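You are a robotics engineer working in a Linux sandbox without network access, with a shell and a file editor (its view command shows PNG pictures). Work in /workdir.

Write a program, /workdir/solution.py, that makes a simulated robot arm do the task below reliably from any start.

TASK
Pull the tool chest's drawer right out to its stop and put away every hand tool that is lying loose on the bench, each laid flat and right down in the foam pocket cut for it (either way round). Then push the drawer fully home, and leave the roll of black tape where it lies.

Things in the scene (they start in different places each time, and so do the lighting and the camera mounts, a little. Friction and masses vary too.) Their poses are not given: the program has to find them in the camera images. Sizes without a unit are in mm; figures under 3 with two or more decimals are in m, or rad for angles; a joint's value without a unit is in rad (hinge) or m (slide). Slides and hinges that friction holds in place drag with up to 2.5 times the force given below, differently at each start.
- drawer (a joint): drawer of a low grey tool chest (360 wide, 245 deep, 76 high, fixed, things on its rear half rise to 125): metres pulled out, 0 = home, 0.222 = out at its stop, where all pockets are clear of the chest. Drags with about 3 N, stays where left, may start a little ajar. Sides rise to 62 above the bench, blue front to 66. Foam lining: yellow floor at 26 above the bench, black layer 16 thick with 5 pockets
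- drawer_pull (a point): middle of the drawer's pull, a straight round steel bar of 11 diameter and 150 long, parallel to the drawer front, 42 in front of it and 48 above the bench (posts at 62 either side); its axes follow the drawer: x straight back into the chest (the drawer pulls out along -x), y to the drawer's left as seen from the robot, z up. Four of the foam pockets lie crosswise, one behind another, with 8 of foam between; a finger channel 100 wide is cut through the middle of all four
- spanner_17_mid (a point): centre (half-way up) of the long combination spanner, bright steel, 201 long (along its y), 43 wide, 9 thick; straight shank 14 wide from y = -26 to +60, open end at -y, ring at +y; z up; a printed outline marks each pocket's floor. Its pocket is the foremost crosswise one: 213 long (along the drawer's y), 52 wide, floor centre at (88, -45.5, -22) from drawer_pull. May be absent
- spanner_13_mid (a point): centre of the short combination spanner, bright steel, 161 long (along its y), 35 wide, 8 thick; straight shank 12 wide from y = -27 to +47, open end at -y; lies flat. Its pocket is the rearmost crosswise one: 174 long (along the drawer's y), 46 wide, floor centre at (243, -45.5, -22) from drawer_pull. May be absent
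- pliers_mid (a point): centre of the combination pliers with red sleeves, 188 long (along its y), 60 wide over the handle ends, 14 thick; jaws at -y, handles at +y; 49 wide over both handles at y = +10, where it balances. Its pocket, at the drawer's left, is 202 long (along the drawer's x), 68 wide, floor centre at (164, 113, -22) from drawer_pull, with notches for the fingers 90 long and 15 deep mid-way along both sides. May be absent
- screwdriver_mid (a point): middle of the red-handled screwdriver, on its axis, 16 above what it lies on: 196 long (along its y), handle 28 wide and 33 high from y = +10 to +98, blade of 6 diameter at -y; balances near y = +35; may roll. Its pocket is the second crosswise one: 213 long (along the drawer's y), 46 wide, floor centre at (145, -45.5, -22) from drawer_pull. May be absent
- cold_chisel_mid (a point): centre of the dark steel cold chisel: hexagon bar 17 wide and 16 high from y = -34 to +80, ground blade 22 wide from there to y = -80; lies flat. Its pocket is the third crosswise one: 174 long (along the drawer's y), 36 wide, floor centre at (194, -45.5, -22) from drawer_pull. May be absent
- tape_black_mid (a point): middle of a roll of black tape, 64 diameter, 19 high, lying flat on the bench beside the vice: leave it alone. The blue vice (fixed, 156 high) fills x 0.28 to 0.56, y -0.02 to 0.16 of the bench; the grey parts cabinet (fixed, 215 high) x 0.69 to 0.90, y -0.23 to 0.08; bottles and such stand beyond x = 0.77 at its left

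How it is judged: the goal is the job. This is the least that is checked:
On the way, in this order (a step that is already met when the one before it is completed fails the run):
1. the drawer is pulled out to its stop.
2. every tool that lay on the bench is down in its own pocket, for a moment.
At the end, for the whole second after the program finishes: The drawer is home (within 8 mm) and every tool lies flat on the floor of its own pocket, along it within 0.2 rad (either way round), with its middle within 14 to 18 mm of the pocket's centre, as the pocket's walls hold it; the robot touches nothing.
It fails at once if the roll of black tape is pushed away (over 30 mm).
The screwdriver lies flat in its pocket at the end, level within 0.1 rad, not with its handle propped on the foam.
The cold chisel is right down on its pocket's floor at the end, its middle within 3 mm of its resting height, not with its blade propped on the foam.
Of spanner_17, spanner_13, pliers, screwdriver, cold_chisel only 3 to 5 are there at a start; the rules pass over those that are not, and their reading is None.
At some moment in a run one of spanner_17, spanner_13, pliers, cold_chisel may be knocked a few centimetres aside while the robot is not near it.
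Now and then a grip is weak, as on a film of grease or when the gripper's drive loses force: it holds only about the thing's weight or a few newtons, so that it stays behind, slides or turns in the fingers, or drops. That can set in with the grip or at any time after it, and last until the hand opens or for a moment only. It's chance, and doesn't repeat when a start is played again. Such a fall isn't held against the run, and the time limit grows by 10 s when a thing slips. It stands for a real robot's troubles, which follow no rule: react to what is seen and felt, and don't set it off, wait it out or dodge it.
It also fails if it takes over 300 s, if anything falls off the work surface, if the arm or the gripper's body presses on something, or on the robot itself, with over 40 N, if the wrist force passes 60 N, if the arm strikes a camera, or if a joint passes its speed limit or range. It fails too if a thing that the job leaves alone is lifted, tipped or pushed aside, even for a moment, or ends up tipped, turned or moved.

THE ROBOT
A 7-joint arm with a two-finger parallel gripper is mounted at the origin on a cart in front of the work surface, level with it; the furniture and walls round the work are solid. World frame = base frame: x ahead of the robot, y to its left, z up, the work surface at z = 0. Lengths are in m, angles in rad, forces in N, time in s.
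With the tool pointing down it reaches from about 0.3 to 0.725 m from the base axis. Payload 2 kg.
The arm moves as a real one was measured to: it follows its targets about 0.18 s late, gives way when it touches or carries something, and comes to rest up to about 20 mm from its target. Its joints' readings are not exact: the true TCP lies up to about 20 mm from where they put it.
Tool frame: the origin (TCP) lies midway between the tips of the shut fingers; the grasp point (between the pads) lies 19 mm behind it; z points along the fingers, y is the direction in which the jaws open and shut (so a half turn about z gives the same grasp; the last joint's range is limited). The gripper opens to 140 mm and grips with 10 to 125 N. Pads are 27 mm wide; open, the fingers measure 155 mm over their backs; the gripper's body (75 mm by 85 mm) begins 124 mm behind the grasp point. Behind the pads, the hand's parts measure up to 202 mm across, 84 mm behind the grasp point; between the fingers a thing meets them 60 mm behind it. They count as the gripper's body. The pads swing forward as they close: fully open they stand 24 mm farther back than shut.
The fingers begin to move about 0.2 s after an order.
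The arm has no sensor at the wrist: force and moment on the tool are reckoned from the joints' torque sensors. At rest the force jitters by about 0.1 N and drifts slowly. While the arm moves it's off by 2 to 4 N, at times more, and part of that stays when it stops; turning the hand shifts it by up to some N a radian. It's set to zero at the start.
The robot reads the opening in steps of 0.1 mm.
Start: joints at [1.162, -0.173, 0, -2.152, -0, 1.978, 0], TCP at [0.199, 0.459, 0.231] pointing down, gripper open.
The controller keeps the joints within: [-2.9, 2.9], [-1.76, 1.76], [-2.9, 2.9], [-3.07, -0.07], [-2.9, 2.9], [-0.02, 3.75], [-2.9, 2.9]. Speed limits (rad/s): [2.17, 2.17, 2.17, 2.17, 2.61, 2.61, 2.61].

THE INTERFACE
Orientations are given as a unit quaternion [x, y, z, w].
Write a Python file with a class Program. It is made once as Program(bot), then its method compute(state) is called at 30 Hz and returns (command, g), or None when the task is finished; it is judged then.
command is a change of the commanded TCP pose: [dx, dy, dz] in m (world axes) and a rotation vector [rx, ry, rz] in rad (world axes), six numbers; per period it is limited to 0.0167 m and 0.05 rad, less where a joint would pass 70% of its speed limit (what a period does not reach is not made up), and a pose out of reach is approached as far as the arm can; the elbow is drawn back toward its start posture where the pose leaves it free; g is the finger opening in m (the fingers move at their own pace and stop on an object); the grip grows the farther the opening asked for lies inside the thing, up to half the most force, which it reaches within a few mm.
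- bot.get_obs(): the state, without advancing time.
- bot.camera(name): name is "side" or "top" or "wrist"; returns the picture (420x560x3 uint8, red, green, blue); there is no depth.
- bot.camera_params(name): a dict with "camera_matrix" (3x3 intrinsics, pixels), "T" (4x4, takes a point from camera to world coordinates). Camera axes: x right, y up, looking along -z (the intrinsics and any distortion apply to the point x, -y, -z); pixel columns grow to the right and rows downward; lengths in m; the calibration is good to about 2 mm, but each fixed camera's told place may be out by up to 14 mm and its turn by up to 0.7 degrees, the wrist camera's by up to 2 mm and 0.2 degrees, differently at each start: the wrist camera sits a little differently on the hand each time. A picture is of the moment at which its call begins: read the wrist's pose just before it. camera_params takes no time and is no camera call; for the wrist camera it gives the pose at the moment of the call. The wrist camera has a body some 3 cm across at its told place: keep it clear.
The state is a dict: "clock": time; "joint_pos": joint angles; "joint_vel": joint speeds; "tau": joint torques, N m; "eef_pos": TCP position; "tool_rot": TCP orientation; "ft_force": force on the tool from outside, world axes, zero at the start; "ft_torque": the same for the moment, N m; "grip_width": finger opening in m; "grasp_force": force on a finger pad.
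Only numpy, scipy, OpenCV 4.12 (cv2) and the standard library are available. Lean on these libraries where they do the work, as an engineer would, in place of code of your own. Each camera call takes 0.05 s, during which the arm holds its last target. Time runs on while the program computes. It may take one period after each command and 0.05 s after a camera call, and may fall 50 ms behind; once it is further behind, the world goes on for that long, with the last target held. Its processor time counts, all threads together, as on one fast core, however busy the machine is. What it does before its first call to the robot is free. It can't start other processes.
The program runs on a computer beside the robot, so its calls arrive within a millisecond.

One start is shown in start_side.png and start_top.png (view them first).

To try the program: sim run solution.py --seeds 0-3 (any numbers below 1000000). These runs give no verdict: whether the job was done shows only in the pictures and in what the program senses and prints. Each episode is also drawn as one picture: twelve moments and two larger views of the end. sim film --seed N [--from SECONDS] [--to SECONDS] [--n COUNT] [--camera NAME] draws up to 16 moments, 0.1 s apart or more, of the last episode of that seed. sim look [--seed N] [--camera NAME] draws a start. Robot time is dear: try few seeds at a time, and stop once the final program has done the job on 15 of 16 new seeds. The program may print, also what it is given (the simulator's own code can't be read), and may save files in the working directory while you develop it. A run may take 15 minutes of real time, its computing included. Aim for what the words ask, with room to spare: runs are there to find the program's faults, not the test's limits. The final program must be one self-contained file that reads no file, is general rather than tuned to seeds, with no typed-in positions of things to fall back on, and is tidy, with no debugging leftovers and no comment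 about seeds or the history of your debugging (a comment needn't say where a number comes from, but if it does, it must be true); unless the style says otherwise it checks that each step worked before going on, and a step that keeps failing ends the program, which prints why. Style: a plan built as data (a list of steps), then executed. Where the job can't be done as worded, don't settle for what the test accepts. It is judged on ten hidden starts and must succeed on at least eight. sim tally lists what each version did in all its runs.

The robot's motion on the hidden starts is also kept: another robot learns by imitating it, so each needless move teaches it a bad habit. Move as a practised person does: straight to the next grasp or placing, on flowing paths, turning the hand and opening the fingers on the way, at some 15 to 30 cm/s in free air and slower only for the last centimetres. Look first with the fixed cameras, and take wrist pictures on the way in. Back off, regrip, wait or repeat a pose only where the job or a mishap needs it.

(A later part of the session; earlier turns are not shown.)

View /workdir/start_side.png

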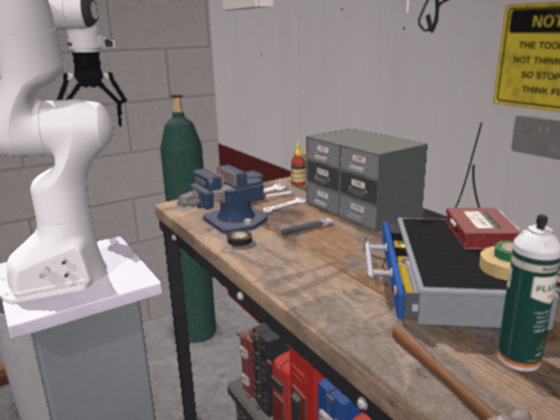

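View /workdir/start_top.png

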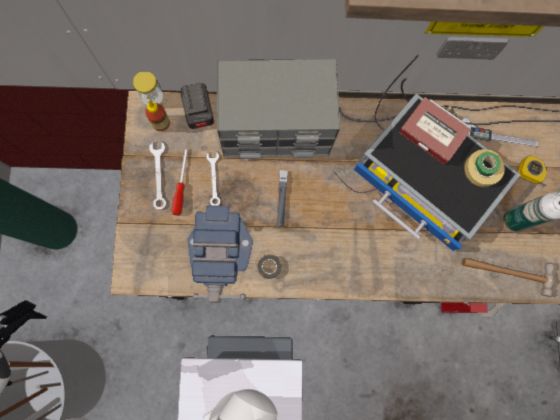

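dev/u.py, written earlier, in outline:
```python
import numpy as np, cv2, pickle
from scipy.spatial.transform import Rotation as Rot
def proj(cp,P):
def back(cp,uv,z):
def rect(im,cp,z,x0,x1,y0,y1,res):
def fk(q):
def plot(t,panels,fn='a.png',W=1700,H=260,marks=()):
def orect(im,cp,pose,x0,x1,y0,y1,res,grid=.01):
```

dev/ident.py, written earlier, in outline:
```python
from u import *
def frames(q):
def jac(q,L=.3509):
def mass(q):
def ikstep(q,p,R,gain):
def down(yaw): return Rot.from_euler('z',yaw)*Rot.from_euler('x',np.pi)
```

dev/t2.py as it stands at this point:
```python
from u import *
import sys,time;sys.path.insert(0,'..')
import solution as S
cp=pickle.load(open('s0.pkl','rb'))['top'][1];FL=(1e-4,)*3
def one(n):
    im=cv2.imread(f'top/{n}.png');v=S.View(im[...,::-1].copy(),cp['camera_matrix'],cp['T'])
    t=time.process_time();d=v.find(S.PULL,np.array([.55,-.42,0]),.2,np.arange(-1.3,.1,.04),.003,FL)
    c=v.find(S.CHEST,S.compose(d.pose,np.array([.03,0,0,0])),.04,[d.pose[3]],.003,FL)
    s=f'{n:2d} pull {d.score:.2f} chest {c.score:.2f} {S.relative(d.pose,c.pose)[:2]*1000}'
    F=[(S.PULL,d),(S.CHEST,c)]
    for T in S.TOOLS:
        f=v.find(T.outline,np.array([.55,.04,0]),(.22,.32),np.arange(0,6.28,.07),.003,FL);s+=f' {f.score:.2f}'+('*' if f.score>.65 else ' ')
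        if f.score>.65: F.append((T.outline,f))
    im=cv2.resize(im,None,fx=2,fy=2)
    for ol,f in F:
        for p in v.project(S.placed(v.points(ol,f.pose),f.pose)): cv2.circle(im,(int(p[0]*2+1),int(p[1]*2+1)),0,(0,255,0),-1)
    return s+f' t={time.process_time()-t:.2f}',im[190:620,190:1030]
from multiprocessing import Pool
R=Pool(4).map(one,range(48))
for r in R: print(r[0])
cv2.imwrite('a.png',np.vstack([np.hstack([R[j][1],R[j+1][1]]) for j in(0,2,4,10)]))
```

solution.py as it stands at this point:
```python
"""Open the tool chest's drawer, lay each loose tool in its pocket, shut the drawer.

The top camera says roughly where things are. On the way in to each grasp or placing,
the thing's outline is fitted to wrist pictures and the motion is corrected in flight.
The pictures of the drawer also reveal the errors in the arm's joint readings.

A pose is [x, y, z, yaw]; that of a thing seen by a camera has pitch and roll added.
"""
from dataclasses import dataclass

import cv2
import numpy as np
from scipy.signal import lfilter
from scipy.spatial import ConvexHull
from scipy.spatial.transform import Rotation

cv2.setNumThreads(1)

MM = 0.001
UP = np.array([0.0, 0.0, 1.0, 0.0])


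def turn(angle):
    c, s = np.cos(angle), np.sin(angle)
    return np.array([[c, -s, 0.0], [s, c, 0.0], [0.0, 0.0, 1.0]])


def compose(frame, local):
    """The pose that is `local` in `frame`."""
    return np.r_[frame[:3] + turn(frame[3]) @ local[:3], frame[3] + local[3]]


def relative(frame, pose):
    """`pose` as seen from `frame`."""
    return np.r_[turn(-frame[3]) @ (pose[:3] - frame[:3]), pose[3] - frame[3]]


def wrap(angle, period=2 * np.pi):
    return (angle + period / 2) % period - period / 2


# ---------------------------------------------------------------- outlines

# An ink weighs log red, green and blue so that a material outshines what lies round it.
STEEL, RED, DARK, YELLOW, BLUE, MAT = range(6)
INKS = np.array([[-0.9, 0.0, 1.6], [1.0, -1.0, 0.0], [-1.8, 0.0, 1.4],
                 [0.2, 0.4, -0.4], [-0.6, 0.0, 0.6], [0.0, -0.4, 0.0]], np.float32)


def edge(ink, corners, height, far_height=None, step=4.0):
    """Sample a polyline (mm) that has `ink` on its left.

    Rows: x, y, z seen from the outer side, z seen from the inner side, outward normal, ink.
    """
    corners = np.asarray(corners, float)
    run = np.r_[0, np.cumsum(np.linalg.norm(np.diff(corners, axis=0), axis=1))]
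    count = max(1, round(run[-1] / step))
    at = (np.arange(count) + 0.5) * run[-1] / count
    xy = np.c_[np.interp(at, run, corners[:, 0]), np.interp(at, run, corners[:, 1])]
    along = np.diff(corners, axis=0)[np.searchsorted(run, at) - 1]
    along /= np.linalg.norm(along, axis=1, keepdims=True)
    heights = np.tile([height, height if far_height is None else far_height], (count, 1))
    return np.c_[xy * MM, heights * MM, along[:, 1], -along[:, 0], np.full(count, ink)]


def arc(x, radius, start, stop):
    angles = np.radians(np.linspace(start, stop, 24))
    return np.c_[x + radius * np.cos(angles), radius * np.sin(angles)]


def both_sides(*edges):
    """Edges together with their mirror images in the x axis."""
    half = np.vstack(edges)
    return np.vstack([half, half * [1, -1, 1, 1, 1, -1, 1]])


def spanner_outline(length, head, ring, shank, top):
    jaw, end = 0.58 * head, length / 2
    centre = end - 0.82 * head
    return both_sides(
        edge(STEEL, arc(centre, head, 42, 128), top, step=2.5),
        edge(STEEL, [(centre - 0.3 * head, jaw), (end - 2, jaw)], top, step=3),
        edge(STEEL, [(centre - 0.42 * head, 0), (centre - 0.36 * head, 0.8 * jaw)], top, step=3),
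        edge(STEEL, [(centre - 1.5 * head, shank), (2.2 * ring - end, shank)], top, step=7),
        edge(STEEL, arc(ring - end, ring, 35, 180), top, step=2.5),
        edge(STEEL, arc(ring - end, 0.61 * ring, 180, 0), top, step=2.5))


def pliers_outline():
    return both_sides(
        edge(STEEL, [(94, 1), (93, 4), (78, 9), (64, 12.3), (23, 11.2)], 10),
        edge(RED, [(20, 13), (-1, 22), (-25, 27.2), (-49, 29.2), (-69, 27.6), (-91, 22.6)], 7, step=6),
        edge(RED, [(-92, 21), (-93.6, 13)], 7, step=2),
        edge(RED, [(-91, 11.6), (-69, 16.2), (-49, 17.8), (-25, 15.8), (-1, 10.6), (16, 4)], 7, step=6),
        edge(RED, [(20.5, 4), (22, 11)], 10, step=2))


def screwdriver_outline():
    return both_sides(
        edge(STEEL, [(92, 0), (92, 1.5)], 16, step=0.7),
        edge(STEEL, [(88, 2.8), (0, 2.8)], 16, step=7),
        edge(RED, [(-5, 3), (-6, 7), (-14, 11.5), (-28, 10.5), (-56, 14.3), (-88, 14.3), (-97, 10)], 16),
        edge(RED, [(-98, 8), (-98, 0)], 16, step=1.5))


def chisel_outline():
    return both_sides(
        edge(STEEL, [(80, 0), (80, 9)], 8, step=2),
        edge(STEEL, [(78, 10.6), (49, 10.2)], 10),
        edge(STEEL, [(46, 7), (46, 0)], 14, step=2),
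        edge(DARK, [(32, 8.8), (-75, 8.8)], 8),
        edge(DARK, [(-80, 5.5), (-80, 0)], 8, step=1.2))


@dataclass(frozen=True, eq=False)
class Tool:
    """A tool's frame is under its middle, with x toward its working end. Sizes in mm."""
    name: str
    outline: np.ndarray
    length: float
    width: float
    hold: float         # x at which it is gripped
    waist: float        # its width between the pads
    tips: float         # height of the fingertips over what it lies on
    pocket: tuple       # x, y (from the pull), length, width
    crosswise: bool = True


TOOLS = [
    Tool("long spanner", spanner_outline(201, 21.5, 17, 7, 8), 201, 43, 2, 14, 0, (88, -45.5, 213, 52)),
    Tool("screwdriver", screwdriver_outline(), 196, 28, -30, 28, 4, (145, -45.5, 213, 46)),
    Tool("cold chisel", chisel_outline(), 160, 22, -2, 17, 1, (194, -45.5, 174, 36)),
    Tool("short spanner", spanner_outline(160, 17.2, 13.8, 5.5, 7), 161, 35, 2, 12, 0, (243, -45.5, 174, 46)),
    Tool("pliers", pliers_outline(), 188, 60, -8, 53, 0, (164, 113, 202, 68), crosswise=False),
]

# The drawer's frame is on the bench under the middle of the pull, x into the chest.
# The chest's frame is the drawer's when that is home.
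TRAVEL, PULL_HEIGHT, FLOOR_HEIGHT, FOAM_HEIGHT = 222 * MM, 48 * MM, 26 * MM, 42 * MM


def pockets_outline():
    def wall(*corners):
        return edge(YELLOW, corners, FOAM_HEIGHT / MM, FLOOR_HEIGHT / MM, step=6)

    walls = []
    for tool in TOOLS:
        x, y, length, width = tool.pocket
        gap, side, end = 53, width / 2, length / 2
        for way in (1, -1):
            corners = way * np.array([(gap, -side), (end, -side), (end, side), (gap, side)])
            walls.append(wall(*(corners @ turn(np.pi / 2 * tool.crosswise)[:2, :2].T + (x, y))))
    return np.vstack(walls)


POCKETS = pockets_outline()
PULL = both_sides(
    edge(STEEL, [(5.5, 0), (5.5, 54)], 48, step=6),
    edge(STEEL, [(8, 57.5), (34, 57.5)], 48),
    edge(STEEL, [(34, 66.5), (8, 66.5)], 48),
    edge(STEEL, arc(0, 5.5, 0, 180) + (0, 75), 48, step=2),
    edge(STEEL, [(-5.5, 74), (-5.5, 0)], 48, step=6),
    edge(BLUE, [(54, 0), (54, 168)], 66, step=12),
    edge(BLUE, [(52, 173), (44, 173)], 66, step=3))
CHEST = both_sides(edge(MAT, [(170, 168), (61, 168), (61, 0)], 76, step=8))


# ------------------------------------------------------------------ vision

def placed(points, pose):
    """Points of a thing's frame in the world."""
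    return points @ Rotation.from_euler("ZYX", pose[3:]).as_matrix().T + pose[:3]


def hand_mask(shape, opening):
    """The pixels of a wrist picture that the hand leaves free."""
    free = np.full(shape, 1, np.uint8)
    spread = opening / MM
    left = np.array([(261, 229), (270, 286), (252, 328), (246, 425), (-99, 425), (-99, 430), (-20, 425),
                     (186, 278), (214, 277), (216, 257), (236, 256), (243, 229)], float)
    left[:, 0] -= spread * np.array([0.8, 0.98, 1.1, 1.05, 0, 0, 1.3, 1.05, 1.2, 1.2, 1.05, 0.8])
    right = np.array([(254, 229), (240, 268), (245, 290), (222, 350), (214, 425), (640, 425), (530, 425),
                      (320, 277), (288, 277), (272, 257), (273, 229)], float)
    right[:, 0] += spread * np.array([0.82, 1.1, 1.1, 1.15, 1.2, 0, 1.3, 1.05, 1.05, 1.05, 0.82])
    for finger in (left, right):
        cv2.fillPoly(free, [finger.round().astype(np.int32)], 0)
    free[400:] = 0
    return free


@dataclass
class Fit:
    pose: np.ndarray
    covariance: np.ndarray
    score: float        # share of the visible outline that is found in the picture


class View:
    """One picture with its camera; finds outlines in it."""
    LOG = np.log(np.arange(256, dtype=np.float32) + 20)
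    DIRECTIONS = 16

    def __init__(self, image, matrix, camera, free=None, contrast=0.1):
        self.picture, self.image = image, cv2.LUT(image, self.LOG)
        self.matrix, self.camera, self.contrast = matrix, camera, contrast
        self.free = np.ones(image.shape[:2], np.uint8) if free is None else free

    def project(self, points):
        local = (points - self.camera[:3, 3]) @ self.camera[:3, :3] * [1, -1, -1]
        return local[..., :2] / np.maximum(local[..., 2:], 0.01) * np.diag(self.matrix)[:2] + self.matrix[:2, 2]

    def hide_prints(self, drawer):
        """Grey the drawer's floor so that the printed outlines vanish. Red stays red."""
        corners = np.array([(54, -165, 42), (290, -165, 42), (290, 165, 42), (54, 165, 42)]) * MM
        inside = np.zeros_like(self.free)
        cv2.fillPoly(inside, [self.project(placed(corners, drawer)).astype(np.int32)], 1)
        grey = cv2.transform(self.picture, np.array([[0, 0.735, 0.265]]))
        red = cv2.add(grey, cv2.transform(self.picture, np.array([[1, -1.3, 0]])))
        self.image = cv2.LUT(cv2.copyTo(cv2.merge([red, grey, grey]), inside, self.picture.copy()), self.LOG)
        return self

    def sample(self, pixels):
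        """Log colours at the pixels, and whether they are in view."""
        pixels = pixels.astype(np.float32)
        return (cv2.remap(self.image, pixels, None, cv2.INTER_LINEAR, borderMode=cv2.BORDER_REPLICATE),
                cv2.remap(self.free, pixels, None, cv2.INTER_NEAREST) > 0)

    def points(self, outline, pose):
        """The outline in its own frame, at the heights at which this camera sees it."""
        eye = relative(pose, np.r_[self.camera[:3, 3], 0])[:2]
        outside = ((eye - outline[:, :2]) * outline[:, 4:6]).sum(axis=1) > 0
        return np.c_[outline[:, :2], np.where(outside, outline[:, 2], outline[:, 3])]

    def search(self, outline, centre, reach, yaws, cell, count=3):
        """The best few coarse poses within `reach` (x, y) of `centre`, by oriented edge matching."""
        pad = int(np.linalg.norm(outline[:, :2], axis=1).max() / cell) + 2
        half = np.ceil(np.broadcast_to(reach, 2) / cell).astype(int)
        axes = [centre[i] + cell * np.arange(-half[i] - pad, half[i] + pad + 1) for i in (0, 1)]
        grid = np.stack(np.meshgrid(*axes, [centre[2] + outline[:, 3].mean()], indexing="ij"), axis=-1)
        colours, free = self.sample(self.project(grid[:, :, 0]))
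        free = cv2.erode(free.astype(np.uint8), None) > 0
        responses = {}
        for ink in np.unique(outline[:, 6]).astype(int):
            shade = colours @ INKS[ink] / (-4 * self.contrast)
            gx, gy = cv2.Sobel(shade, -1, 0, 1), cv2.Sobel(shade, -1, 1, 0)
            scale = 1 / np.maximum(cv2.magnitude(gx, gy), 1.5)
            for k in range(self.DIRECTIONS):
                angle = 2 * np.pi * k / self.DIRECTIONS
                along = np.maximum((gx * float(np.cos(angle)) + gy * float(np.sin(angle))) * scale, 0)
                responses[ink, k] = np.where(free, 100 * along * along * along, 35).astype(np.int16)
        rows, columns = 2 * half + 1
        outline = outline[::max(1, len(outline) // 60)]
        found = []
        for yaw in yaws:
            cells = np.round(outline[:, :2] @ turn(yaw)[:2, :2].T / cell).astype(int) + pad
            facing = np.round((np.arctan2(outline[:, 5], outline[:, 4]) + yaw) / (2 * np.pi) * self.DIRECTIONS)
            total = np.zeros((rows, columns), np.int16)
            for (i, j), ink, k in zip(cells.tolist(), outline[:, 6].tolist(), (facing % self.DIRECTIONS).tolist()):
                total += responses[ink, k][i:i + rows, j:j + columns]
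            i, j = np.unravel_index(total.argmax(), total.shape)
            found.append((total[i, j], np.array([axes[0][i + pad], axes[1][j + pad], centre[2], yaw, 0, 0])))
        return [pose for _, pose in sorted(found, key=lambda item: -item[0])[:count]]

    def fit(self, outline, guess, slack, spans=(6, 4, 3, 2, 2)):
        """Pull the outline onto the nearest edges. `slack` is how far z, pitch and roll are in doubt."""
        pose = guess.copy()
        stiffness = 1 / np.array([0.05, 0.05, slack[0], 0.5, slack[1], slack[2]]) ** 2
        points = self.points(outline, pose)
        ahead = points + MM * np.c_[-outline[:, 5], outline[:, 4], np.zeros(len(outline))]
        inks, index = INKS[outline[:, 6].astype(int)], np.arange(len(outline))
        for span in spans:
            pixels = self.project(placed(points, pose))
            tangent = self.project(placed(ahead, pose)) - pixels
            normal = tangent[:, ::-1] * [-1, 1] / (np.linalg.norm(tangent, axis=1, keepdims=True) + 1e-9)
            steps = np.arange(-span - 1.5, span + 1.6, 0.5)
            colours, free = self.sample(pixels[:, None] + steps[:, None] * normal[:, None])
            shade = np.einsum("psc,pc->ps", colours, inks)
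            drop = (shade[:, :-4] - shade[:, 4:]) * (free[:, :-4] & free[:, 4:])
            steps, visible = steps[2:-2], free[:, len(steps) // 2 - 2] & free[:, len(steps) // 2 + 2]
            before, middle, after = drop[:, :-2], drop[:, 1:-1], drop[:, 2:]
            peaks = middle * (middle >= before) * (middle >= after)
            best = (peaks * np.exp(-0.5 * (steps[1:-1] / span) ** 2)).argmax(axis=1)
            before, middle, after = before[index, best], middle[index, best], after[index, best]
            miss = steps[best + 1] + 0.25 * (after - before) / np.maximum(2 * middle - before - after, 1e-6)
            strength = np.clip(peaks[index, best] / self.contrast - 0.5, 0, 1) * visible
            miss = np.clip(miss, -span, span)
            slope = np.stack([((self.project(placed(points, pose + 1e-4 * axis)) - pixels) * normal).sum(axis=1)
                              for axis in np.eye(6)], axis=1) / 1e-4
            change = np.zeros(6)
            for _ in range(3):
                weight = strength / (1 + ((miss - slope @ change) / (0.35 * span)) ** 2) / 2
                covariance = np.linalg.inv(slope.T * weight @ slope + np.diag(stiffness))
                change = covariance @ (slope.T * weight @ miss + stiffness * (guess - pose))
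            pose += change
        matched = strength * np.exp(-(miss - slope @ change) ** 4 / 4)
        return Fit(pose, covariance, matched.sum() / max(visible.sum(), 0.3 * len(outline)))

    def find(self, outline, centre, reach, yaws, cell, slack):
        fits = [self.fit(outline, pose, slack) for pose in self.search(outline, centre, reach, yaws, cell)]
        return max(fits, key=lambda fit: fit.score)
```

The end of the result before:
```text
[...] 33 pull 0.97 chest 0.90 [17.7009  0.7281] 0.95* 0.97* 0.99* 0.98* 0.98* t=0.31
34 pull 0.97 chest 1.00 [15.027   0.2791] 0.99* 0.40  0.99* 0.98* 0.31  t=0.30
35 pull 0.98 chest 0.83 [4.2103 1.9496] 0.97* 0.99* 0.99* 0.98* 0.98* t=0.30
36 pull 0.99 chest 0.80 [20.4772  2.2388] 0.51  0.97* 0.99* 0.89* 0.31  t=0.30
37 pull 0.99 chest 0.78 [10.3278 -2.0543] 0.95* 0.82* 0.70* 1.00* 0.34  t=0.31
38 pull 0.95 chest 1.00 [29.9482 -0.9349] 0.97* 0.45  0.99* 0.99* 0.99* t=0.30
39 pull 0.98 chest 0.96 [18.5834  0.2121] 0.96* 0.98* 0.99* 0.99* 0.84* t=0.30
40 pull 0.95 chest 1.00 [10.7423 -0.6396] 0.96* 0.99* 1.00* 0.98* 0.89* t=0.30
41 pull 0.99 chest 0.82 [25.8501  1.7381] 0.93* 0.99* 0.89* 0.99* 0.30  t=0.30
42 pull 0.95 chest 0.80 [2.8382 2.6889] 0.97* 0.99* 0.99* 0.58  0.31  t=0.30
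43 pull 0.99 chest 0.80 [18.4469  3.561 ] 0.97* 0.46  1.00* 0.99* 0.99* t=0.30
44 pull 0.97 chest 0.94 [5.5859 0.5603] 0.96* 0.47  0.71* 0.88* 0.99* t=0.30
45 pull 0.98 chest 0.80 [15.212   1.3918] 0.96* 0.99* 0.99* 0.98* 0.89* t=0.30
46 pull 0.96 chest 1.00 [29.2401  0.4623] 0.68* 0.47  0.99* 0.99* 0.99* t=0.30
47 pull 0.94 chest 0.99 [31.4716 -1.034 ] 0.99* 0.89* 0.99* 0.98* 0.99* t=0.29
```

```bash
cd /workdir; python3 - <<'E'
s=open('solution.py').read()
s=s.replace("(170, 168), (61, 168), (61, 0)","(170, 169), (61, 169), (61, 0)")
s=s.replace('''    def hide_prints(self, drawer):
        """Grey the drawer's floor so that the printed outlines vanish. Red stays red."""
        corners = np.array([(54, -165, 42), (290, -165, 42), (290, 165, 42), (54, 165, 42)]) * MM
        inside = np.zeros_like(self.free)
        cv2.fillPoly(inside, [self.project(placed(corners, drawer)).astype(np.int32)], 1)
''','''    def fill(self, mask, corners, pose, value):
        cv2.fillPoly(mask, [self.project(placed(np.array(corners) * MM, pose)).round().astype(np.int32)], value)
        return mask

    def hide_tool(self, tool, pose):
        x, y = tool.length / 2, tool.waist / 2 + 3
        self.fill(self.free, [(-x, -y, 8), (x, -y, 8), (x, y, 8), (-x, y, 8)], pose, 0)

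    def hide_prints(self, drawer):
        """Grey the drawer's floor so that the printed outlines vanish. Red stays red."""
        inside = self.fill(np.zeros_like(self.free), [(54, -165, 42), (290, -165, 42), (290, 165, 42), (54, 165, 42)],
                           drawer, 1)
''')
s+='''

FLAT = (1e-4, 1e-4, 1e-4)       # slack in z, pitch and roll: for a thing on a known level surface,
LOOSE = (0.03, 0.05, 0.05)      # for the drawer, when it serves to calibrate the arm,
ASKEW = (0.02, 0.2, 0.05)       # for a tool that may not lie flat,
GRIPPED = (0.002, 0.2, 0.02)    # and for one between the fingers
MATCH = 0.6                     # least score that counts as found
ALL_YAWS = np.arange(-np.pi, np.pi, 0.07)
BENCH_CENTRE, BENCH_REACH = np.array([0.54, -0.10, 0.0]), (0.25, 0.48)


def yaws_near(yaw, spread, step=0.05):
    count = round(spread / step)
    return yaw + step * np.arange(-count, count + 1)


def level(pose):
    return np.r_[pose[:4], 0, 0]


def find_tools(view):
    """The pose of each tool on the bench. The best match claims its place first."""
    def find(tool):
        return view.find(tool.outline, BENCH_CENTRE + (0, 0.14, 0), (0.22, 0.34), ALL_YAWS, 3 * MM, FLAT)

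    fits, poses = {tool: find(tool) for tool in TOOLS}, {}
    while fits:
        tool = max(fits, key=lambda tool: fits[tool].score)
        fit = fits.pop(tool)
        if fit.score < MATCH:
            break
        poses[tool] = fit.pose
        view.hide_tool(tool, fit.pose)
        for other in fits:
            if (np.abs(relative(fit.pose, fits[other].pose)[:2]) < (0.1, 0.025)).all():
                fits[other] = find(other)
    return poses


# ------------------------------------------------------------- calibration

# The arm's links as modified Denavit-Hartenberg rows: a, d, alpha in quarter turns.
LINKS = [(0, 0.333, 0), (0, 0, -1), (0, 0.316, 1), (0.0825, 0, 1), (-0.0825, 0.384, -1), (0, 0, 1), (0.088, 0, 1)]


def jacobian(joints, point):
    """How a point of the hand moves and turns with each joint."""
    origin, rotation, origins, axes = np.zeros(3), np.eye(3), [], []
    for angle, (a, d, quarters) in zip(joints, LINKS):
        rotation = rotation @ np.roll(turn(quarters * np.pi / 2), 1, axis=(0, 1))
        origin = origin + rotation @ (a, 0, d)
        origins.append(origin)
        axes.append(rotation[:, 2])
        rotation = rotation @ turn(angle)
    return np.c_[np.cross(axes, point - np.array(origins)), axes].T


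class Calibration:
    """Kalman filter over the joint offsets, the wrist camera's seating and the drawer's x, y, yaw."""

    def __init__(self):
        self.estimate = np.zeros(16)
        self.covariance = np.diag(np.repeat([0.012, 0.002, 0.001, 1.0], [7, 3, 3, 3]) ** 2)

    @property
    def offsets(self):
        return self.estimate[:7]

    @property
    def drawer(self):
        x, y, yaw = self.estimate[13:]
        return np.array([x, y, 0, yaw, 0, 0])

    def drawer_moved(self, pose):
        self.estimate[13:] = pose[[0, 1, 3]]
        self.covariance[13:], self.covariance[:, 13:] = 0, 0
        self.covariance[13:, 13:] = np.diag([0.1, 0.1, 0.3]) ** 2

    @staticmethod
    def effect(joints, camera, point):
        """How a point fixed to the camera moves and turns with each of the errors."""
        axes = camera[:3, :3]
        seating = np.block([[np.cross(axes.T, point - camera[:3, 3]).T, axes], [axes, np.zeros((3, 3))]])
        return np.c_[jacobian(joints, point), seating]

    def true_camera(self, joints, told):
        shift = self.effect(joints, told, told[:3, 3]) @ self.estimate[:13]
        camera = told.copy()
        camera[:3, 3] += shift[:3]
        camera[:3, :3] = Rotation.from_rotvec(shift[3:]).as_matrix() @ told[:3, :3]
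        return camera

    def update(self, joints, camera, fit, doubt):
        """Take in a fit of the drawer, which is known to be level on the bench."""
        effect = self.effect(joints, camera, fit.pose[:3])
        effect[3:] = (turn(-fit.pose[3]) @ effect[3:])[::-1]
        slope = np.c_[-effect, np.eye(6)[:, [0, 1, 3]]]
        self.covariance[13:, 13:] += np.diag([MM, MM, 0.001]) ** 2
        noise = fit.covariance + np.diag(doubt) ** 2
        gain = self.covariance @ slope.T @ np.linalg.inv(slope @ self.covariance @ slope.T + noise)
        self.estimate += gain @ (fit.pose - self.drawer)
        self.covariance -= gain @ slope @ self.covariance


# ------------------------------------------------------------------ motion

PERIOD, LAG, BLEND = 1 / 30, 0.21, 0.6
CRUISE, DESCENT, CREEP, TURN_RATE = 0.27, 0.16, 0.05, 1.0
FLIP = Rotation.from_euler("x", np.pi)


class Arm:
    """Keeps the hand, pointing down, on a timed path. Moves overlap and add up, which rounds the corners."""
    TICK, HORIZON = 1 / 60, 330
    P, I, D = 0.6, 3.8, 0.05

    def __init__(self, state, calibration):
        self.calibration = calibration
        self.position, self.rotation = np.array(state["eef_pos"]), Rotation.from_quat(state["tool_rot"])
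        self.offsets = np.zeros((2, 7))         # the joint offsets, eased in for the command and for the feedback
        self.trim, self.error = np.zeros(6), np.zeros(6)
        self.stiff = np.ones(6)                 # 0 on the axes where the hand is let give way
        self.opening = state["grip_width"]
        self.time = self.end = state["clock"]
        self.sense(state)
        self.path = np.tile(self.pose, (int(self.HORIZON / self.TICK), 1))

    def sense(self, state):
        self.state, self.elapsed, self.time = state, max(state["clock"] - self.time, PERIOD), state["clock"]
        self.jacobian = jacobian(state["joint_pos"], state["eef_pos"])
        position, rotation = self.true_hand(state, self.jacobian @ self.calibration.offsets)
        ahead = rotation.apply([1, 0, 0])
        joints = state["joint_pos"]
        roughly = joints[0] + joints[2] - joints[6]
        self.pose = np.r_[position, roughly + wrap(np.arctan2(ahead[1], ahead[0]) - roughly)]

    @staticmethod
    def true_hand(state, shift):
        return state["eef_pos"] + shift[:3], Rotation.from_rotvec(shift[3:]) * Rotation.from_quat(state["tool_rot"])

    @property
    def goal(self):
        return self.path[-1].copy()

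    def index(self, time):
        return max(0, int(time / self.TICK))

    def at(self, time):
        i = self.index(time)
        return self.path[i] + (self.path[i + 1] - self.path[i]) * max(0, time / self.TICK - i)

    def add(self, start, times, shifts, blend):
        ticks = np.arange(0, times[-1] + blend + self.TICK, self.TICK)
        window = np.hanning(int(blend / self.TICK))
        move = lfilter(window / window.sum(), 1, [np.interp(ticks, times, axis) for axis in np.transpose(shifts)]).T
        i = self.index(start) + 1
        self.path[i:i + len(move)] += move
        self.path[i + len(move):] += move[-1]
        self.end = max(self.end, start + ticks[-1])

    def follow(self, legs):
        """Go on from the goal through (pose, speed) legs, without stopping if still under way."""
        shifts = np.array([self.goal] + [pose for pose, _ in legs]) - self.goal
        steps = np.diff(shifts, axis=0)
        takes = np.maximum(np.linalg.norm(steps[:, :3], axis=1) / [speed for _, speed in legs],
                           np.abs(steps[:, 3]) / TURN_RATE)
        self.add(max(self.time, self.end - BLEND), np.r_[0, np.cumsum(takes + 1e-6)], shifts, BLEND)

    def steer(self, goal):
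        """Shift the rest of the path so that it ends at `goal`."""
        shift = goal - self.goal
        self.add(self.time, [0, 1e-3 + np.linalg.norm(shift[:3]) / 0.1], [0 * shift, shift], 0.35)

    def halt(self, braking=0.1):
        i = self.index(self.time) + 1
        velocity = (self.path[i] - self.path[i - 1]) / self.TICK
        coast = braking * (1 - np.exp(-np.arange(len(self.path) - i) * self.TICK / braking))
        self.path[i:] = self.path[i] + coast[:, None] * velocity
        self.end = self.time + 3 * braking

    def relax(self):
        """Stop pressing: stay where the hand is."""
        self.path[self.index(self.time - 2 * LAG):] = self.pose
        self.end = self.time

    def command(self):
        elapsed = min(self.elapsed, 0.1)
        self.offsets += elapsed / LAG * (np.array([self.calibration.offsets, self.offsets[0]]) - self.offsets)
        position, rotation = self.true_hand(self.state, self.jacobian @ self.offsets[1])
        due = np.mean([self.at(self.time - LAG + spread) for spread in (-0.08, 0, 0.08)], axis=0)
        error = np.r_[due[:3] - position, (Rotation.from_euler("z", due[3]) * FLIP * rotation.inv()).as_rotvec()]
        self.trim = np.clip(self.trim + self.I * elapsed * error * self.stiff, -np.repeat([0.03, 0.15], 3),
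                            np.repeat([0.03, 0.15], 3))
        push = self.trim + (self.P * error + self.D * (error - self.error) / self.elapsed) * self.stiff
        push -= self.jacobian @ self.offsets[0]
        self.error = error

        wanted = self.at(self.time)
        move = wanted[:3] + push[:3] - self.position
        spin = (Rotation.from_rotvec(push[3:]) * Rotation.from_euler("z", wanted[3]) * FLIP
                * self.rotation.inv()).as_rotvec()
        move *= min(1, 0.0145 / (np.linalg.norm(move) + 1e-9))
        spin *= min(1, 0.045 / (np.linalg.norm(spin) + 1e-9))
        self.position, self.rotation = self.position + move, Rotation.from_rotvec(spin) * self.rotation
        return np.r_[move, spin], self.opening


# Obstacles are boxes: frame, x range, y range, height.
WORLD = np.zeros(4)
FIXTURES = [(WORLD, (0.28, 0.55), (-0.02, 0.16), 0.156),       # vice
            (WORLD, (0.69, 0.90), (-0.23, 0.08), 0.215),       # parts cabinet
            (WORLD, (0.78, 0.90), (0.08, 0.36), 0.20)]         # bottles
SIDE_ROOM, HEAD_ROOM, LEAST_HEIGHT = 0.025, 0.035, 0.065


def hand_points(opening, tool=None, grip=None):
    """Outermost points of the hand and of the tool that it carries, from the fingertips."""
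    half = opening / 2
    corners = [(0.014, half + 0.008, 0), (0.02, half + 0.02, 0.05), (0.02, 0.065 + half / 2, 0.09),
               (0.038, 0.043, 0.14), (0.06, 0.06, 0.24)]
    points = [(sx * x, sy * y, z) for x, y, z in corners for sx in (1, -1) for sy in (1, -1)]
    points.append((-0.09, 0.01, 0.205))         # the camera
    if tool:
        ends = np.outer(np.linspace(-0.5, 0.5, 7), (tool.length * MM, 0, 0))
        points.extend(placed(ends, grip))
    return np.array(points)


def distances(poses, points, box):
    """Level distance from the box of each point of the hand, for each pose."""
    frame, xs, ys, _ = box
    spots = (poses[:, :1] + 1j * poses[:, 1:2]) + np.exp(1j * poses[:, 3:4]) * (points[:, 0] + 1j * points[:, 1])
    spots = (spots - complex(*frame[:2])) * np.exp(-1j * frame[3])
    return np.hypot(spots.real - spots.real.clip(*xs), spots.imag - spots.imag.clip(*ys))


def route(start, goal, points, boxes, hover):
    """Legs of the shortest of a few arches that lead over the boxes to `hover` above the goal."""
    span = np.linalg.norm((goal - start)[[0, 1, 3]] * (1, 1, 0.1)) + MM
    share = np.linspace(0, 1, 41)[:, None]
    inward = np.r_[-(start + goal)[:2] / np.linalg.norm((start + goal)[:2]), 0, 0]
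    arches = []
    for bulge in (0, 0.06, 0.12, 0.18):
        poses = start + share * (goal - start) + 4 * share * (1 - share) * bulge * span * inward
        heights = np.full(len(poses), LEAST_HEIGHT)
        for box in boxes:
            gaps = distances(poses, points, box)
            room = np.minimum(gaps[0] + 0.3 * span * share, gaps[-1] + 0.3 * span * (1 - share)).clip(1e-4, SIDE_ROOM)
            heights = np.maximum(heights, np.where(gaps < room, box[3] + HEAD_ROOM - points[:, 2], 0).max(axis=1))
        heights[0], heights[-1] = max(*heights[:2], start[2]), max(*heights[-2:], goal[2] + hover)
        profile = np.r_[np.c_[share, heights], [(0, -1), (1, -1)]]
        crest = np.sort(ConvexHull(profile).vertices)[:-2]
        poses[:, 2] = np.interp(share[:, 0], *profile[crest].T)
        arches.append(poses)

    def length(poses):
        return np.linalg.norm(np.diff(np.vstack([start, poses, goal])[:, :3], axis=0), axis=1).sum()

    return [(pose, CRUISE) for pose in min(arches, key=length)]


def hand_yaw(goal, near):
    """Of the goal's two equal yaws, the one nearer to `near` that the last joint can reach."""
    bearing = np.arctan2(goal[1], goal[0])
    yaw = near + wrap(goal[3] - near, np.pi)
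    if abs(yaw - bearing) > 2.4:
        yaw -= np.pi * np.sign(yaw - bearing)
    return np.r_[goal[:3], yaw]


# -------------------------------------------------------------------- task

class Failed(Exception):
    """An attempt at a step did not work."""


@dataclass
class Step:
    name: str
    action: str
    arguments: tuple = ()
    attempts: int = 3


def pocket_pose(tool, drawer):
    x, y = tool.pocket[:2]
    return compose(drawer, np.array([x * MM, y * MM, FLOOR_HEIGHT, np.pi / 2 * tool.crosswise]))


def in_pocket(tool, pose, drawer):
    x, y, _, yaw = relative(pocket_pose(tool, drawer), pose)
    play = (np.array(tool.pocket[2:]) - (tool.length, tool.width)) / 2 * MM
    swing = abs(wrap(yaw, np.pi)) * tool.length * MM / 2
    return abs(x) < play[0] + 3 * MM and abs(y) < play[1] + 4 * MM and swing < play[1] + 8 * MM


class Program:
    def __init__(self, bot):
        self.bot = bot
        self.calibration = Calibration()
        self.arm = None
        self.chest = None
        self.tools = {}                 # last known pose of each tool that is not yet put away
        self.strayed = set()            # tools that have been handled, and may lie anywhere
        self.top_error = np.zeros(6)    # from the top camera's coordinates to the wrist camera's
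        self.held = None                # the opening on the tool that is being carried
        self.script = self.run()

    def compute(self, state):
        if self.arm is None:
            self.arm = Arm(state, self.calibration)
        self.arm.sense(state)
        try:
            next(self.script)
        except StopIteration:
            return None
        self.arm.sense(self.bot.get_obs()) if self.bot.get_obs()["clock"] > self.arm.time else None
        return self.arm.command()

    def run(self):
        try:
            self.survey()
            for step in self.plan():
                yield from self.execute(step)
        except Failed as failure:
            print(f"stopped: {failure}")
        else:
            print("done: the tools are put away and the drawer is home")

    def plan(self):
        order = sorted(self.tools, key=lambda tool: self.tools[tool][1])
        return [Step("open the drawer", "open_drawer"),
                *(Step(f"put away the {tool.name}", "put_away", (tool,), attempts=5) for tool in order),
                Step("shut the drawer", "shut_drawer")]

    def execute(self, step):
        for _ in range(step.attempts):
            try:
                yield from getattr(self, step.action)(*step.arguments)
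                return
            except Failed as failure:
                print(f"{self.arm.time:.1f} s, {step.name}: {failure}")
                self.held = None
                self.arm.stiff[:] = 1
        raise Failed(f"could not {step.name} in {step.attempts} attempts")

    # Looking

    def top_view(self):
        parameters = self.bot.camera_params("top")
        camera = np.array(parameters["T"])
        camera[:3, 3] += self.top_error[:3]
        return View(self.bot.camera("top"), np.array(parameters["camera_matrix"]), camera)

    def wrist_view(self):
        state, parameters = self.bot.get_obs(), self.bot.camera_params("wrist")
        image = self.bot.camera("wrist")
        camera = self.calibration.true_camera(state["joint_pos"], np.array(parameters["T"]))
        view = View(image, np.array(parameters["camera_matrix"]), camera, hand_mask(image.shape[:2], state["grip_width"]))
        view.joints = state["joint_pos"]
        view.hand = Arm.true_hand(state, jacobian(view.joints, state["eef_pos"]) @ self.calibration.offsets)
        return view

    def survey(self):
        view = self.top_view()
        pull = view.find(PULL, BENCH_CENTRE - (0, 0.3, 0), 0.2, yaws_near(-0.6, 0.8), 3 * MM, FLAT)
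        chest = view.find(CHEST, compose(pull.pose, np.array([0.04, 0, 0, 0])), 0.05, [pull.pose[3]], 3 * MM, FLAT)
        if min(pull.score, chest.score) < MATCH:
            raise Failed("the tool chest is not to be seen")
        self.calibration.drawer_moved(pull.pose)
        self.drawer_out = max(0, relative(pull.pose, chest.pose)[0])
        self.tools = find_tools(view)
        if not self.tools:
            raise Failed("no tool is to be seen on the bench")

    def see_drawer(self, view, reach=0.012):
        """Find the drawer near where it is believed to be, and calibrate the arm by it."""
        is_open = self.drawer_out > TRAVEL / 2
        drawer = self.calibration.drawer
        fit = view.find(POCKETS if is_open else PULL, drawer, reach, yaws_near(drawer[3], reach, 0.02), 3 * MM, LOOSE)
        if fit.score < MATCH - 0.1:
            return False
        doubt = (0.3 * MM, 0.3 * MM, MM, 0.001, 0.003, 0.003) if is_open else (MM, MM, 4 * MM, 0.003, 0.03, 0.03)
        self.calibration.update(view.joints, view.camera, fit, doubt)
        return True

    def see_gap(self, view):
        """Measure how far the drawer is out, from the edge of the chest's top."""
        drawer = self.calibration.drawer
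        fit = view.find(CHEST, compose(drawer, np.array([self.drawer_out, 0, 0, 0])), 0.02, [drawer[3]], 3 * MM, FLAT)
        if fit.score >= MATCH:
            self.drawer_out = relative(drawer, fit.pose)[0]

    def see_tool(self, view, tool, reach, yaws):
        """Update the tool's pose if it is found within `reach` of the last one."""
        known = self.tools[tool]
        if tool in self.strayed:
            view.hide_prints(self.calibration.drawer)
        fit = view.find(tool.outline, known, reach, yaws, 2.5 * MM, ASKEW if tool in self.strayed else FLAT)
        if fit.score >= MATCH:
            self.tools[tool] = fit.pose
        return fit.score >= MATCH

    def see_grip(self, view, tool, grip):
        """The tool's pose in the hand, or None if it is not found."""
        view.hide_prints(self.calibration.drawer)
        position, rotation = view.hand
        to_hand = (rotation * FLIP).inv().as_matrix()
        view.camera = np.c_[to_hand @ view.camera[:3, :3], to_hand @ (view.camera[:3, 3] - position)]
        fit = view.find(tool.outline, grip, (0.04, 0.004), yaws_near(grip[3], 0.05), 2 * MM, GRIPPED)
        return fit.pose if fit.score >= MATCH - 0.1 else None

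    # Moving

    def until(self, done):
        while not done():
            yield
            if self.held and self.arm.state["grip_width"] < 0.4 * self.held:
                self.arm.halt()
                raise Failed("it slipped out of the fingers")

    def wait(self, seconds):
        end = self.arm.time + seconds
        yield from self.until(lambda: self.arm.time >= end)

    def arrive(self, early=0.0):
        yield from self.until(lambda: self.arm.time >= self.arm.end - early)

    def obstacles(self):
        drawer, front = self.calibration.drawer, 0.054 + self.drawer_out
        return FIXTURES + [(drawer, (0.042, front), (-0.175, 0.175), 0.066),
                           (drawer, (front, front + 0.245), (-0.18, 0.18), 0.076),
                           (drawer, (front + 0.12, front + 0.245), (-0.18, 0.18), 0.125)]

    def set_out(self, goal, points, hover=0.09):
        legs = route(self.arm.goal, goal, points, self.obstacles(), hover)
        self.arm.follow(legs + [(goal + 0.015 * UP, DESCENT), (goal, CREEP)])

    def close_in(self, look, points, heights):
        """Go on to the goal and correct it by `look` on nearing it and at the given heights above it."""
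        arm, seen = self.arm, False
        yield from self.until(lambda: np.linalg.norm((arm.pose - arm.goal)[[0, 1, 3]] * (1, 1, 0.15)) < 0.05
                              or arm.time > arm.end)
        for height in (np.inf, *heights):
            yield from self.until(lambda: arm.pose[2] - arm.goal[2] < height or arm.time > arm.end)
            goal = look()
            if goal is None and not seen:
                arm.halt()
                yield from self.wait(0.4)
                goal = look()
                if goal is None:
                    raise Failed("it is not where it was thought to be")
            if goal is not None:
                seen, goal = True, hand_yaw(goal, arm.goal[3])
                if (np.abs(goal - arm.goal) < (0.03, 0.03, 0.02, 0.2)).all():
                    arm.steer(goal)
                else:
                    arm.halt()
                    self.set_out(goal, points, hover=0.07)
            yield from self.wait(0.25)
        yield from self.arrive()
        arm.stiff[:] = 0

    def grip(self, width):
        """Shut the fingers and tell whether they hold something of that width."""
        self.arm.opening = 0.0
        yield from self.wait(0.3)
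        end = self.arm.time + 0.4
        yield from self.until(lambda: self.arm.state["grasp_force"] > 20 or self.arm.time > end)
        yield from self.wait(0.06)
        return 0.4 * width < self.arm.state["grip_width"] < width + 0.008

    def release(self, opening):
        """Open the fingers and start upward."""
        self.held, self.arm.opening = None, opening
        yield from self.wait(0.3)
        self.arm.follow([(self.arm.goal + 0.05 * UP, DESCENT)])
        self.arm.stiff[:] = 1

    # The steps

    def take_pull(self):
        def look():
            return pull() if self.see_drawer(self.wrist_view(), reach=0.05) else None

        def pull():
            return compose(self.calibration.drawer, np.array([0, 0, PULL_HEIGHT - 0.015, np.pi / 2]))

        self.arm.opening = 0.036
        points = hand_points(self.arm.opening)
        self.set_out(hand_yaw(pull(), self.arm.goal[3]), points, hover=0.11)
        yield from self.close_in(look, points, [0.08])
        if not (yield from self.grip(0.011)):
            yield from self.release(0.036)
            raise Failed("the fingers missed the pull")

    def slide_drawer(self, target):
        """Move the drawer by its pull until it is felt to stop at `target`, and look where it is."""
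        arm = self.arm
        yield from self.take_pull()
        drawer, start, way = self.calibration.drawer, arm.pose.copy(), np.sign(self.drawer_out - target)
        along = way * np.r_[turn(drawer[3])[:, 0], 0]
        distance = abs(self.drawer_out - target)
        arm.follow([(arm.goal + max(0, distance - 0.01) * along, 0.17), (arm.goal + (distance + 0.05) * along, CREEP)])
        trail = []
        while arm.time < arm.end + LAG:
            yield
            trail.append((arm.pose - start) @ along)
            if len(trail) > 25 and trail[-1] - trail[-7] < MM and arm.error[:3] @ along[:3] > 0.012:
                break
        arm.relax()
        self.drawer_out -= way * trail[-1]
        self.calibration.drawer_moved(drawer + np.r_[trail[-1] * along, 0, 0])
        yield from self.release(0.036)
        yield from self.arrive(early=BLEND + 0.1)
        view = self.wrist_view()
        self.see_drawer(view, reach=0.02)
        self.see_gap(view)
        if abs(self.drawer_out - target) > 0.005:
            raise Failed(f"the drawer stopped {abs(self.drawer_out - target) / MM:.0f} mm short")

    def open_drawer(self):
        told = self.calibration.drawer + np.r_[turn(self.calibration.drawer[3])[:, 0] * (self.drawer_out - TRAVEL), 0, 0, 0]
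        yield from self.slide_drawer(TRAVEL)
        self.top_error[:2] = (self.calibration.drawer - told)[:2]
        for pose in self.tools.values():
            pose += self.top_error

    def shut_drawer(self):
        yield from self.slide_drawer(0.0)
        yield from self.arrive(early=-LAG)

    def put_away(self, tool):
        yield from self.locate(tool)
        grip = yield from self.pick(tool)
        yield from self.place(tool, grip)
        del self.tools[tool]

    def locate(self, tool):
        known = self.tools[tool]
        if tool in self.strayed:
            yield from self.arrive()
            if self.see_tool(self.wrist_view(), tool, 0.1, ALL_YAWS):
                return
        view = self.top_view()
        for other, pose in self.tools.items():
            if other is not tool:
                view.hide_tool(other, pose)
        if not (self.see_tool(view, tool, 0.06, yaws_near(known[3], 0.5, 0.07))
                or self.see_tool(view, tool, 0.25, ALL_YAWS)):
            raise Failed("it is not to be seen")

    def pick(self, tool):
        def grasp():
            pose = self.tools[tool]
            return np.r_[placed(np.array([tool.hold, 0, tool.tips]) * MM, pose), pose[3]]

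        def look():
            view, yaw = self.wrist_view(), self.tools[tool][3]
            found = (self.see_tool(view, tool, 0.03, yaws_near(yaw, 0.15))
                     or self.see_tool(view, tool, 0.08, yaws_near(yaw, 0.8, 0.07)))
            return grasp() if found else None

        arm, opening = self.arm, (tool.waist + 20) * MM
        points = hand_points(opening)
        self.set_out(hand_yaw(grasp(), np.arctan2(*grasp()[1::-1])), points)
        yield from self.until(lambda: arm.pose[2] > LEAST_HEIGHT - 0.01 or arm.time > arm.end)
        arm.opening = opening
        yield from self.close_in(look, points, [0.075])
        self.strayed.add(tool)
        if not (yield from self.grip(tool.waist * MM)):
            yield from self.release(opening)
            raise Failed("the fingers missed it")
        self.held = arm.state["grip_width"]
        x, _, z, yaw = relative(arm.pose, self.tools[tool])
        return np.array([x, 0, min(z, 0), np.pi * round(yaw / np.pi), 0, 0])

    def place(self, tool, grip):
        def over_pocket():
            pocket = pocket_pose(tool, self.calibration.drawer)
            pocket[3] = yaw + grip[3] + wrap(pocket[3] - yaw - grip[3], np.pi)
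            return compose(pocket, relative(grip, WORLD))

        def look():
            nonlocal grip
            view = self.wrist_view()
            found = self.see_drawer(view)
            seen = self.see_grip(view, tool, grip)
            if seen is not None:
                grip = np.r_[seen[:2], grip[2], seen[3:]]
            return over_pocket() if found else None

        arm = self.arm
        yaw = hand_yaw(pocket_pose(tool, self.calibration.drawer), arm.goal[3])[3]
        points = hand_points(self.held, tool, grip)
        arm.stiff[:] = 1
        self.set_out(over_pocket(), points, hover=0.08)
        try:
            yield from self.close_in(look, points, [0.055])
        finally:
            self.tools[tool] = level(compose(arm.pose, grip))
            self.tools[tool][2] = FLOOR_HEIGHT if arm.pose[1] < -0.2 else 0
        yield from self.release((tool.waist + 14) * MM)
        yield from self.arrive(early=BLEND + 0.1)
        if not self.see_tool(self.wrist_view(), tool, 0.02, yaws_near(self.tools[tool][3], 0.15)):
            raise Failed("it is not to be seen in its pocket")
        if not in_pocket(tool, self.tools[tool], self.calibration.drawer):
            raise Failed("it is not down in its pocket")
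'''
open('solution.py','w').write(s)
E
cat > dev/wrap.py <<'E'

# ---- development logging
import pickle as _p, os as _os, time as _time
_L={'log':[],'fits':[],'ims':[]}
_Base=Program
_find=View.find;_init=View.__init__
def __i(s,*a,**k):
    _init(s,*a,**k);s.n=len(_L['ims']);_L['ims'].append((_L.get('t'),s.picture,s.matrix,s.camera.copy(),s.free.copy()))
def __f(s,outline,centre,reach,yaws,cell,slack,**k):
    t=_time.process_time();f=_find(s,outline,centre,reach,yaws,cell,slack,**k)
    nm=next((T.name for T in TOOLS if T.outline is outline),'pull' if outline is PULL else 'chest' if outline is CHEST else 'pockets')
    _L['fits'].append(dict(t=_L.get('t'),n=s.n,name=nm,pose=f.pose.copy(),score=f.score,px=s.project(placed(s.points(outline,f.pose),f.pose)),cpu=_time.process_time()-t,centre=np.array(centre),cam=s.camera.copy(),reach=reach,slack=slack))
    return f
View.__init__=__i;View.find=__f
class Program(_Base):
    def compute(s,st):
        _L['t']=st['clock']
        try: r=super().compute(st)
        except Exception:
            import traceback;print(traceback.format_exc());r=None
        a=s.arm
        _L['log'].append((st,a.pose.copy(),a.error.copy(),a.at(a.time),a.opening,None if r is None else r[0],s.calibration.estimate.copy(),getattr(s,'drawer_out',0),a.goal))
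        if r is None or st['clock']>200:
            _L['top']=s.bot.camera('top')
            h=int(abs(_L['ims'][0][3][0,3])*1e6)
            _p.dump(_L,open(f'/workdir/dev/logs/{h}.pkl','wb'));print('log',h);return None
        return r
E
mkdir -p dev/logs; cat > dev/go.sh <<'E'
#!/bin/bash
cd /workdir; cat solution.py dev/wrap.py > dev/logged.py; sim run dev/logged.py --seeds $1 | tee dev/last.txt
awk '/^seed [0-9]+: /{s=$2; sub(":","",s)} /^ +log /{print "cp dev/logs/" $2 ".pkl dev/logs/s" s ".pkl; rm dev/logs/" $2 ".pkl"}' dev/last.txt | bash
E
chmod +x dev/go.sh
cat > dev/rep.py <<'E'
from u import *
import sys
L=pickle.load(open(f'/workdir/dev/logs/s{sys.argv[1]}.pkl','rb'));a,b=(float(sys.argv[2]),float(sys.argv[3])) if len(sys.argv)>2 else (0,999)
for f in L['fits']:
    if a<=f['t']<=b: print(f"{f['t']:5.1f} #{f['n']:2d} {f['name']:13s} {f['score']:.2f}",(f['pose'][:3]*1000).round(1),f['pose'][3:].round(3),'d',((f['pose'][:3]-f['centre'][:3])*1000).round(1),f"{f['cpu']*1000:.0f}ms")
log=[l for l in L['log'] if a<=l[0]['clock']<=b];print('cal',log[-1][6][:13],'out',log[-1][7])
t=np.array([l[0]['clock'] for l in log]);P=np.array([l[1] for l in log]);E=np.array([l[2] for l in log])
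plot(t,[('pose',P[:,:3]),('speed',np.linalg.norm(np.gradient([l[0]['eef_pos'] for l in log],t,axis=0),axis=1)),('err',np.clip(E[:,:3]*1000,-10,10)),('rot',np.clip(E[:,3:],-.04,.04)),('F',[l[0]['ft_force'] for l in log]),('g',[[l[4],l[0]['grip_width'],l[0]['grasp_force']/1000] for l in log])],'/workdir/dev/b.png',H=220)
I=[]
for n,(tt,im,K,T,free) in enumerate(L['ims']):
    if not a<=tt<=b: continue
    im=im[...,::-1].copy()
    for f in L['fits']:
        if f['n']==n:
            for p in f['px']: cv2.circle(im,(int(p[0]*16),int(p[1]*16)),16,(0,200,0) if f['score']>.6 else (255,0,255),-1,cv2.LINE_AA,4)
    cv2.putText(im,f'#{n} {tt:.1f}',(5,22),0,.8,(0,255,255),2);I.append(im)
c=3 if len(I)<=12 else 5
I+=[I[0]*0]*(-len(I)%c);M=np.vstack([np.hstack(I[j:j+c]) for j in range(0,len(I),c)])
cv2.imwrite('/workdir/dev/a.png',M if c==3 else cv2.resize(M,None,fx=.7,fy=.7,interpolation=cv2.INTER_AREA))
E
cd dev; cat > t2.py <<'E'
from u import *
import sys,time;sys.path.insert(0,'..')
import solution as S
cp=pickle.load(open('s0.pkl','rb'))['top'][1]
def one(n):
    im=cv2.imread(f'top/{n}.png');v=S.View(im[...,::-1].copy(),cp['camera_matrix'],cp['T']);sc={};f0=v.find
    def f(ol,*a):
        r=f0(ol,*a);sc[id(ol)]=r.score;return r
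    v.find=f;P=S.find_tools(v)
    return f'{n:2d} '+' '.join(f'{sc[id(T.outline)]:.2f}'+('*' if T in P else ' ') for T in S.TOOLS)
from multiprocessing import Pool
R=Pool(4).map(one,range(48))
for i in range(24): print(R[i],'|',R[i+24])
from ident import jac
q=np.array([.3,.2,-.1,-1.8,.1,2,.4]);p,_,J=jac(q);print(abs(S.jacobian(q,p)-J).max())
E
OPENBLAS_NUM_THREADS=1 python3 t2.py
```

```text
 0 0.72* 0.37  0.99* 0.98* 0.99* | 24 0.99* 0.53  1.00* 0.98* 0.99*
 1 0.98* 0.92* 0.51  0.96* 0.99* | 25 0.97* 0.99* 1.00* 0.98* 0.96*
 2 0.96* 0.98* 0.56  0.98* 0.98* | 26 0.58  0.80* 0.99* 0.62* 0.98*
 3 0.52  0.99* 0.99* 0.98* 0.87* | 27 0.95* 0.99* 0.99* 0.78* 1.00*
 4 0.97* 0.47  0.98* 0.69* 0.99* | 28 0.45  0.99* 0.97* 0.98* 0.99*
 5 0.90* 0.48  0.66* 0.87* 0.98* | 29 0.57  0.98* 0.99* 0.94* 0.27 
 6 0.26  0.99* 1.00* 0.99* 0.99* | 30 0.94* 0.29  0.99* 0.99* 0.99*
 7 0.52  0.97* 0.63* 0.83* 0.98* | 31 0.96* 0.99* 0.87* 0.98* 1.00*
 8 0.96* 0.98* 0.99* 0.47  0.99* | 32 0.53  0.81* 0.99* 0.99* 0.99*
 9 0.70* 0.99* 1.00* 0.98* 0.99* | 33 0.95* 0.97* 0.99* 0.98* 0.98*
10 0.46  0.99* 1.00* 0.99* 0.99* | 34 0.99* 0.40  0.99* 0.98* 0.26 
11 0.96* 0.95* 0.98* 0.98* 0.99* | 35 0.97* 0.99* 0.99* 0.98* 0.98*
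12 0.95* 0.94* 0.93* 0.97* 0.28  | 36 0.44  0.97* 0.99* 0.89* 0.25 
13 0.47  1.00* 0.89* 0.96* 0.99* | 37 0.95* 0.82* 0.63* 1.00* 0.27 
14 0.97* 0.99* 0.99* 0.98* 0.88* | 38 0.97* 0.15  0.99* 0.99* 0.99*
15 0.97* 0.99* 1.00* 0.52  1.00* | 39 0.96* 0.98* 0.99* 0.99* 0.84*
16 0.47  0.99* 0.66* 0.98* 0.99* | 40 0.96* 0.99* 1.00* 0.98* 0.89*
17 0.98* 0.89* 0.60  0.57  0.99* | 41 0.93* 0.99* 0.89* 0.99* 0.22 
18 0.90* 0.93* 0.99* 0.97* 0.98* | 42 0.97* 0.99* 0.99* 0.50  0.25 
19 0.93* 0.89* 1.00* 0.58  0.97* | 43 0.97* 0.49  1.00* 0.99* 0.99*
20 0.95* 0.99* 0.66* 0.97* 0.99* | 44 0.96* 0.50  0.65* 0.88* 0.99*
21 0.63* 0.97* 0.99* 0.98* 0.99* | 45 0.96* 0.99* 0.99* 0.98* 0.89*
22 0.94* 0.96* 1.00* 0.98* 0.95* | 46 0.68* 0.15  0.99* 0.99* 0.99*
23 0.41  0.18  1.00* 0.97* 0.98* | 47 0.99* 0.89* 0.99* 0.98* 0.99*
3.8163916471489756e-17
```

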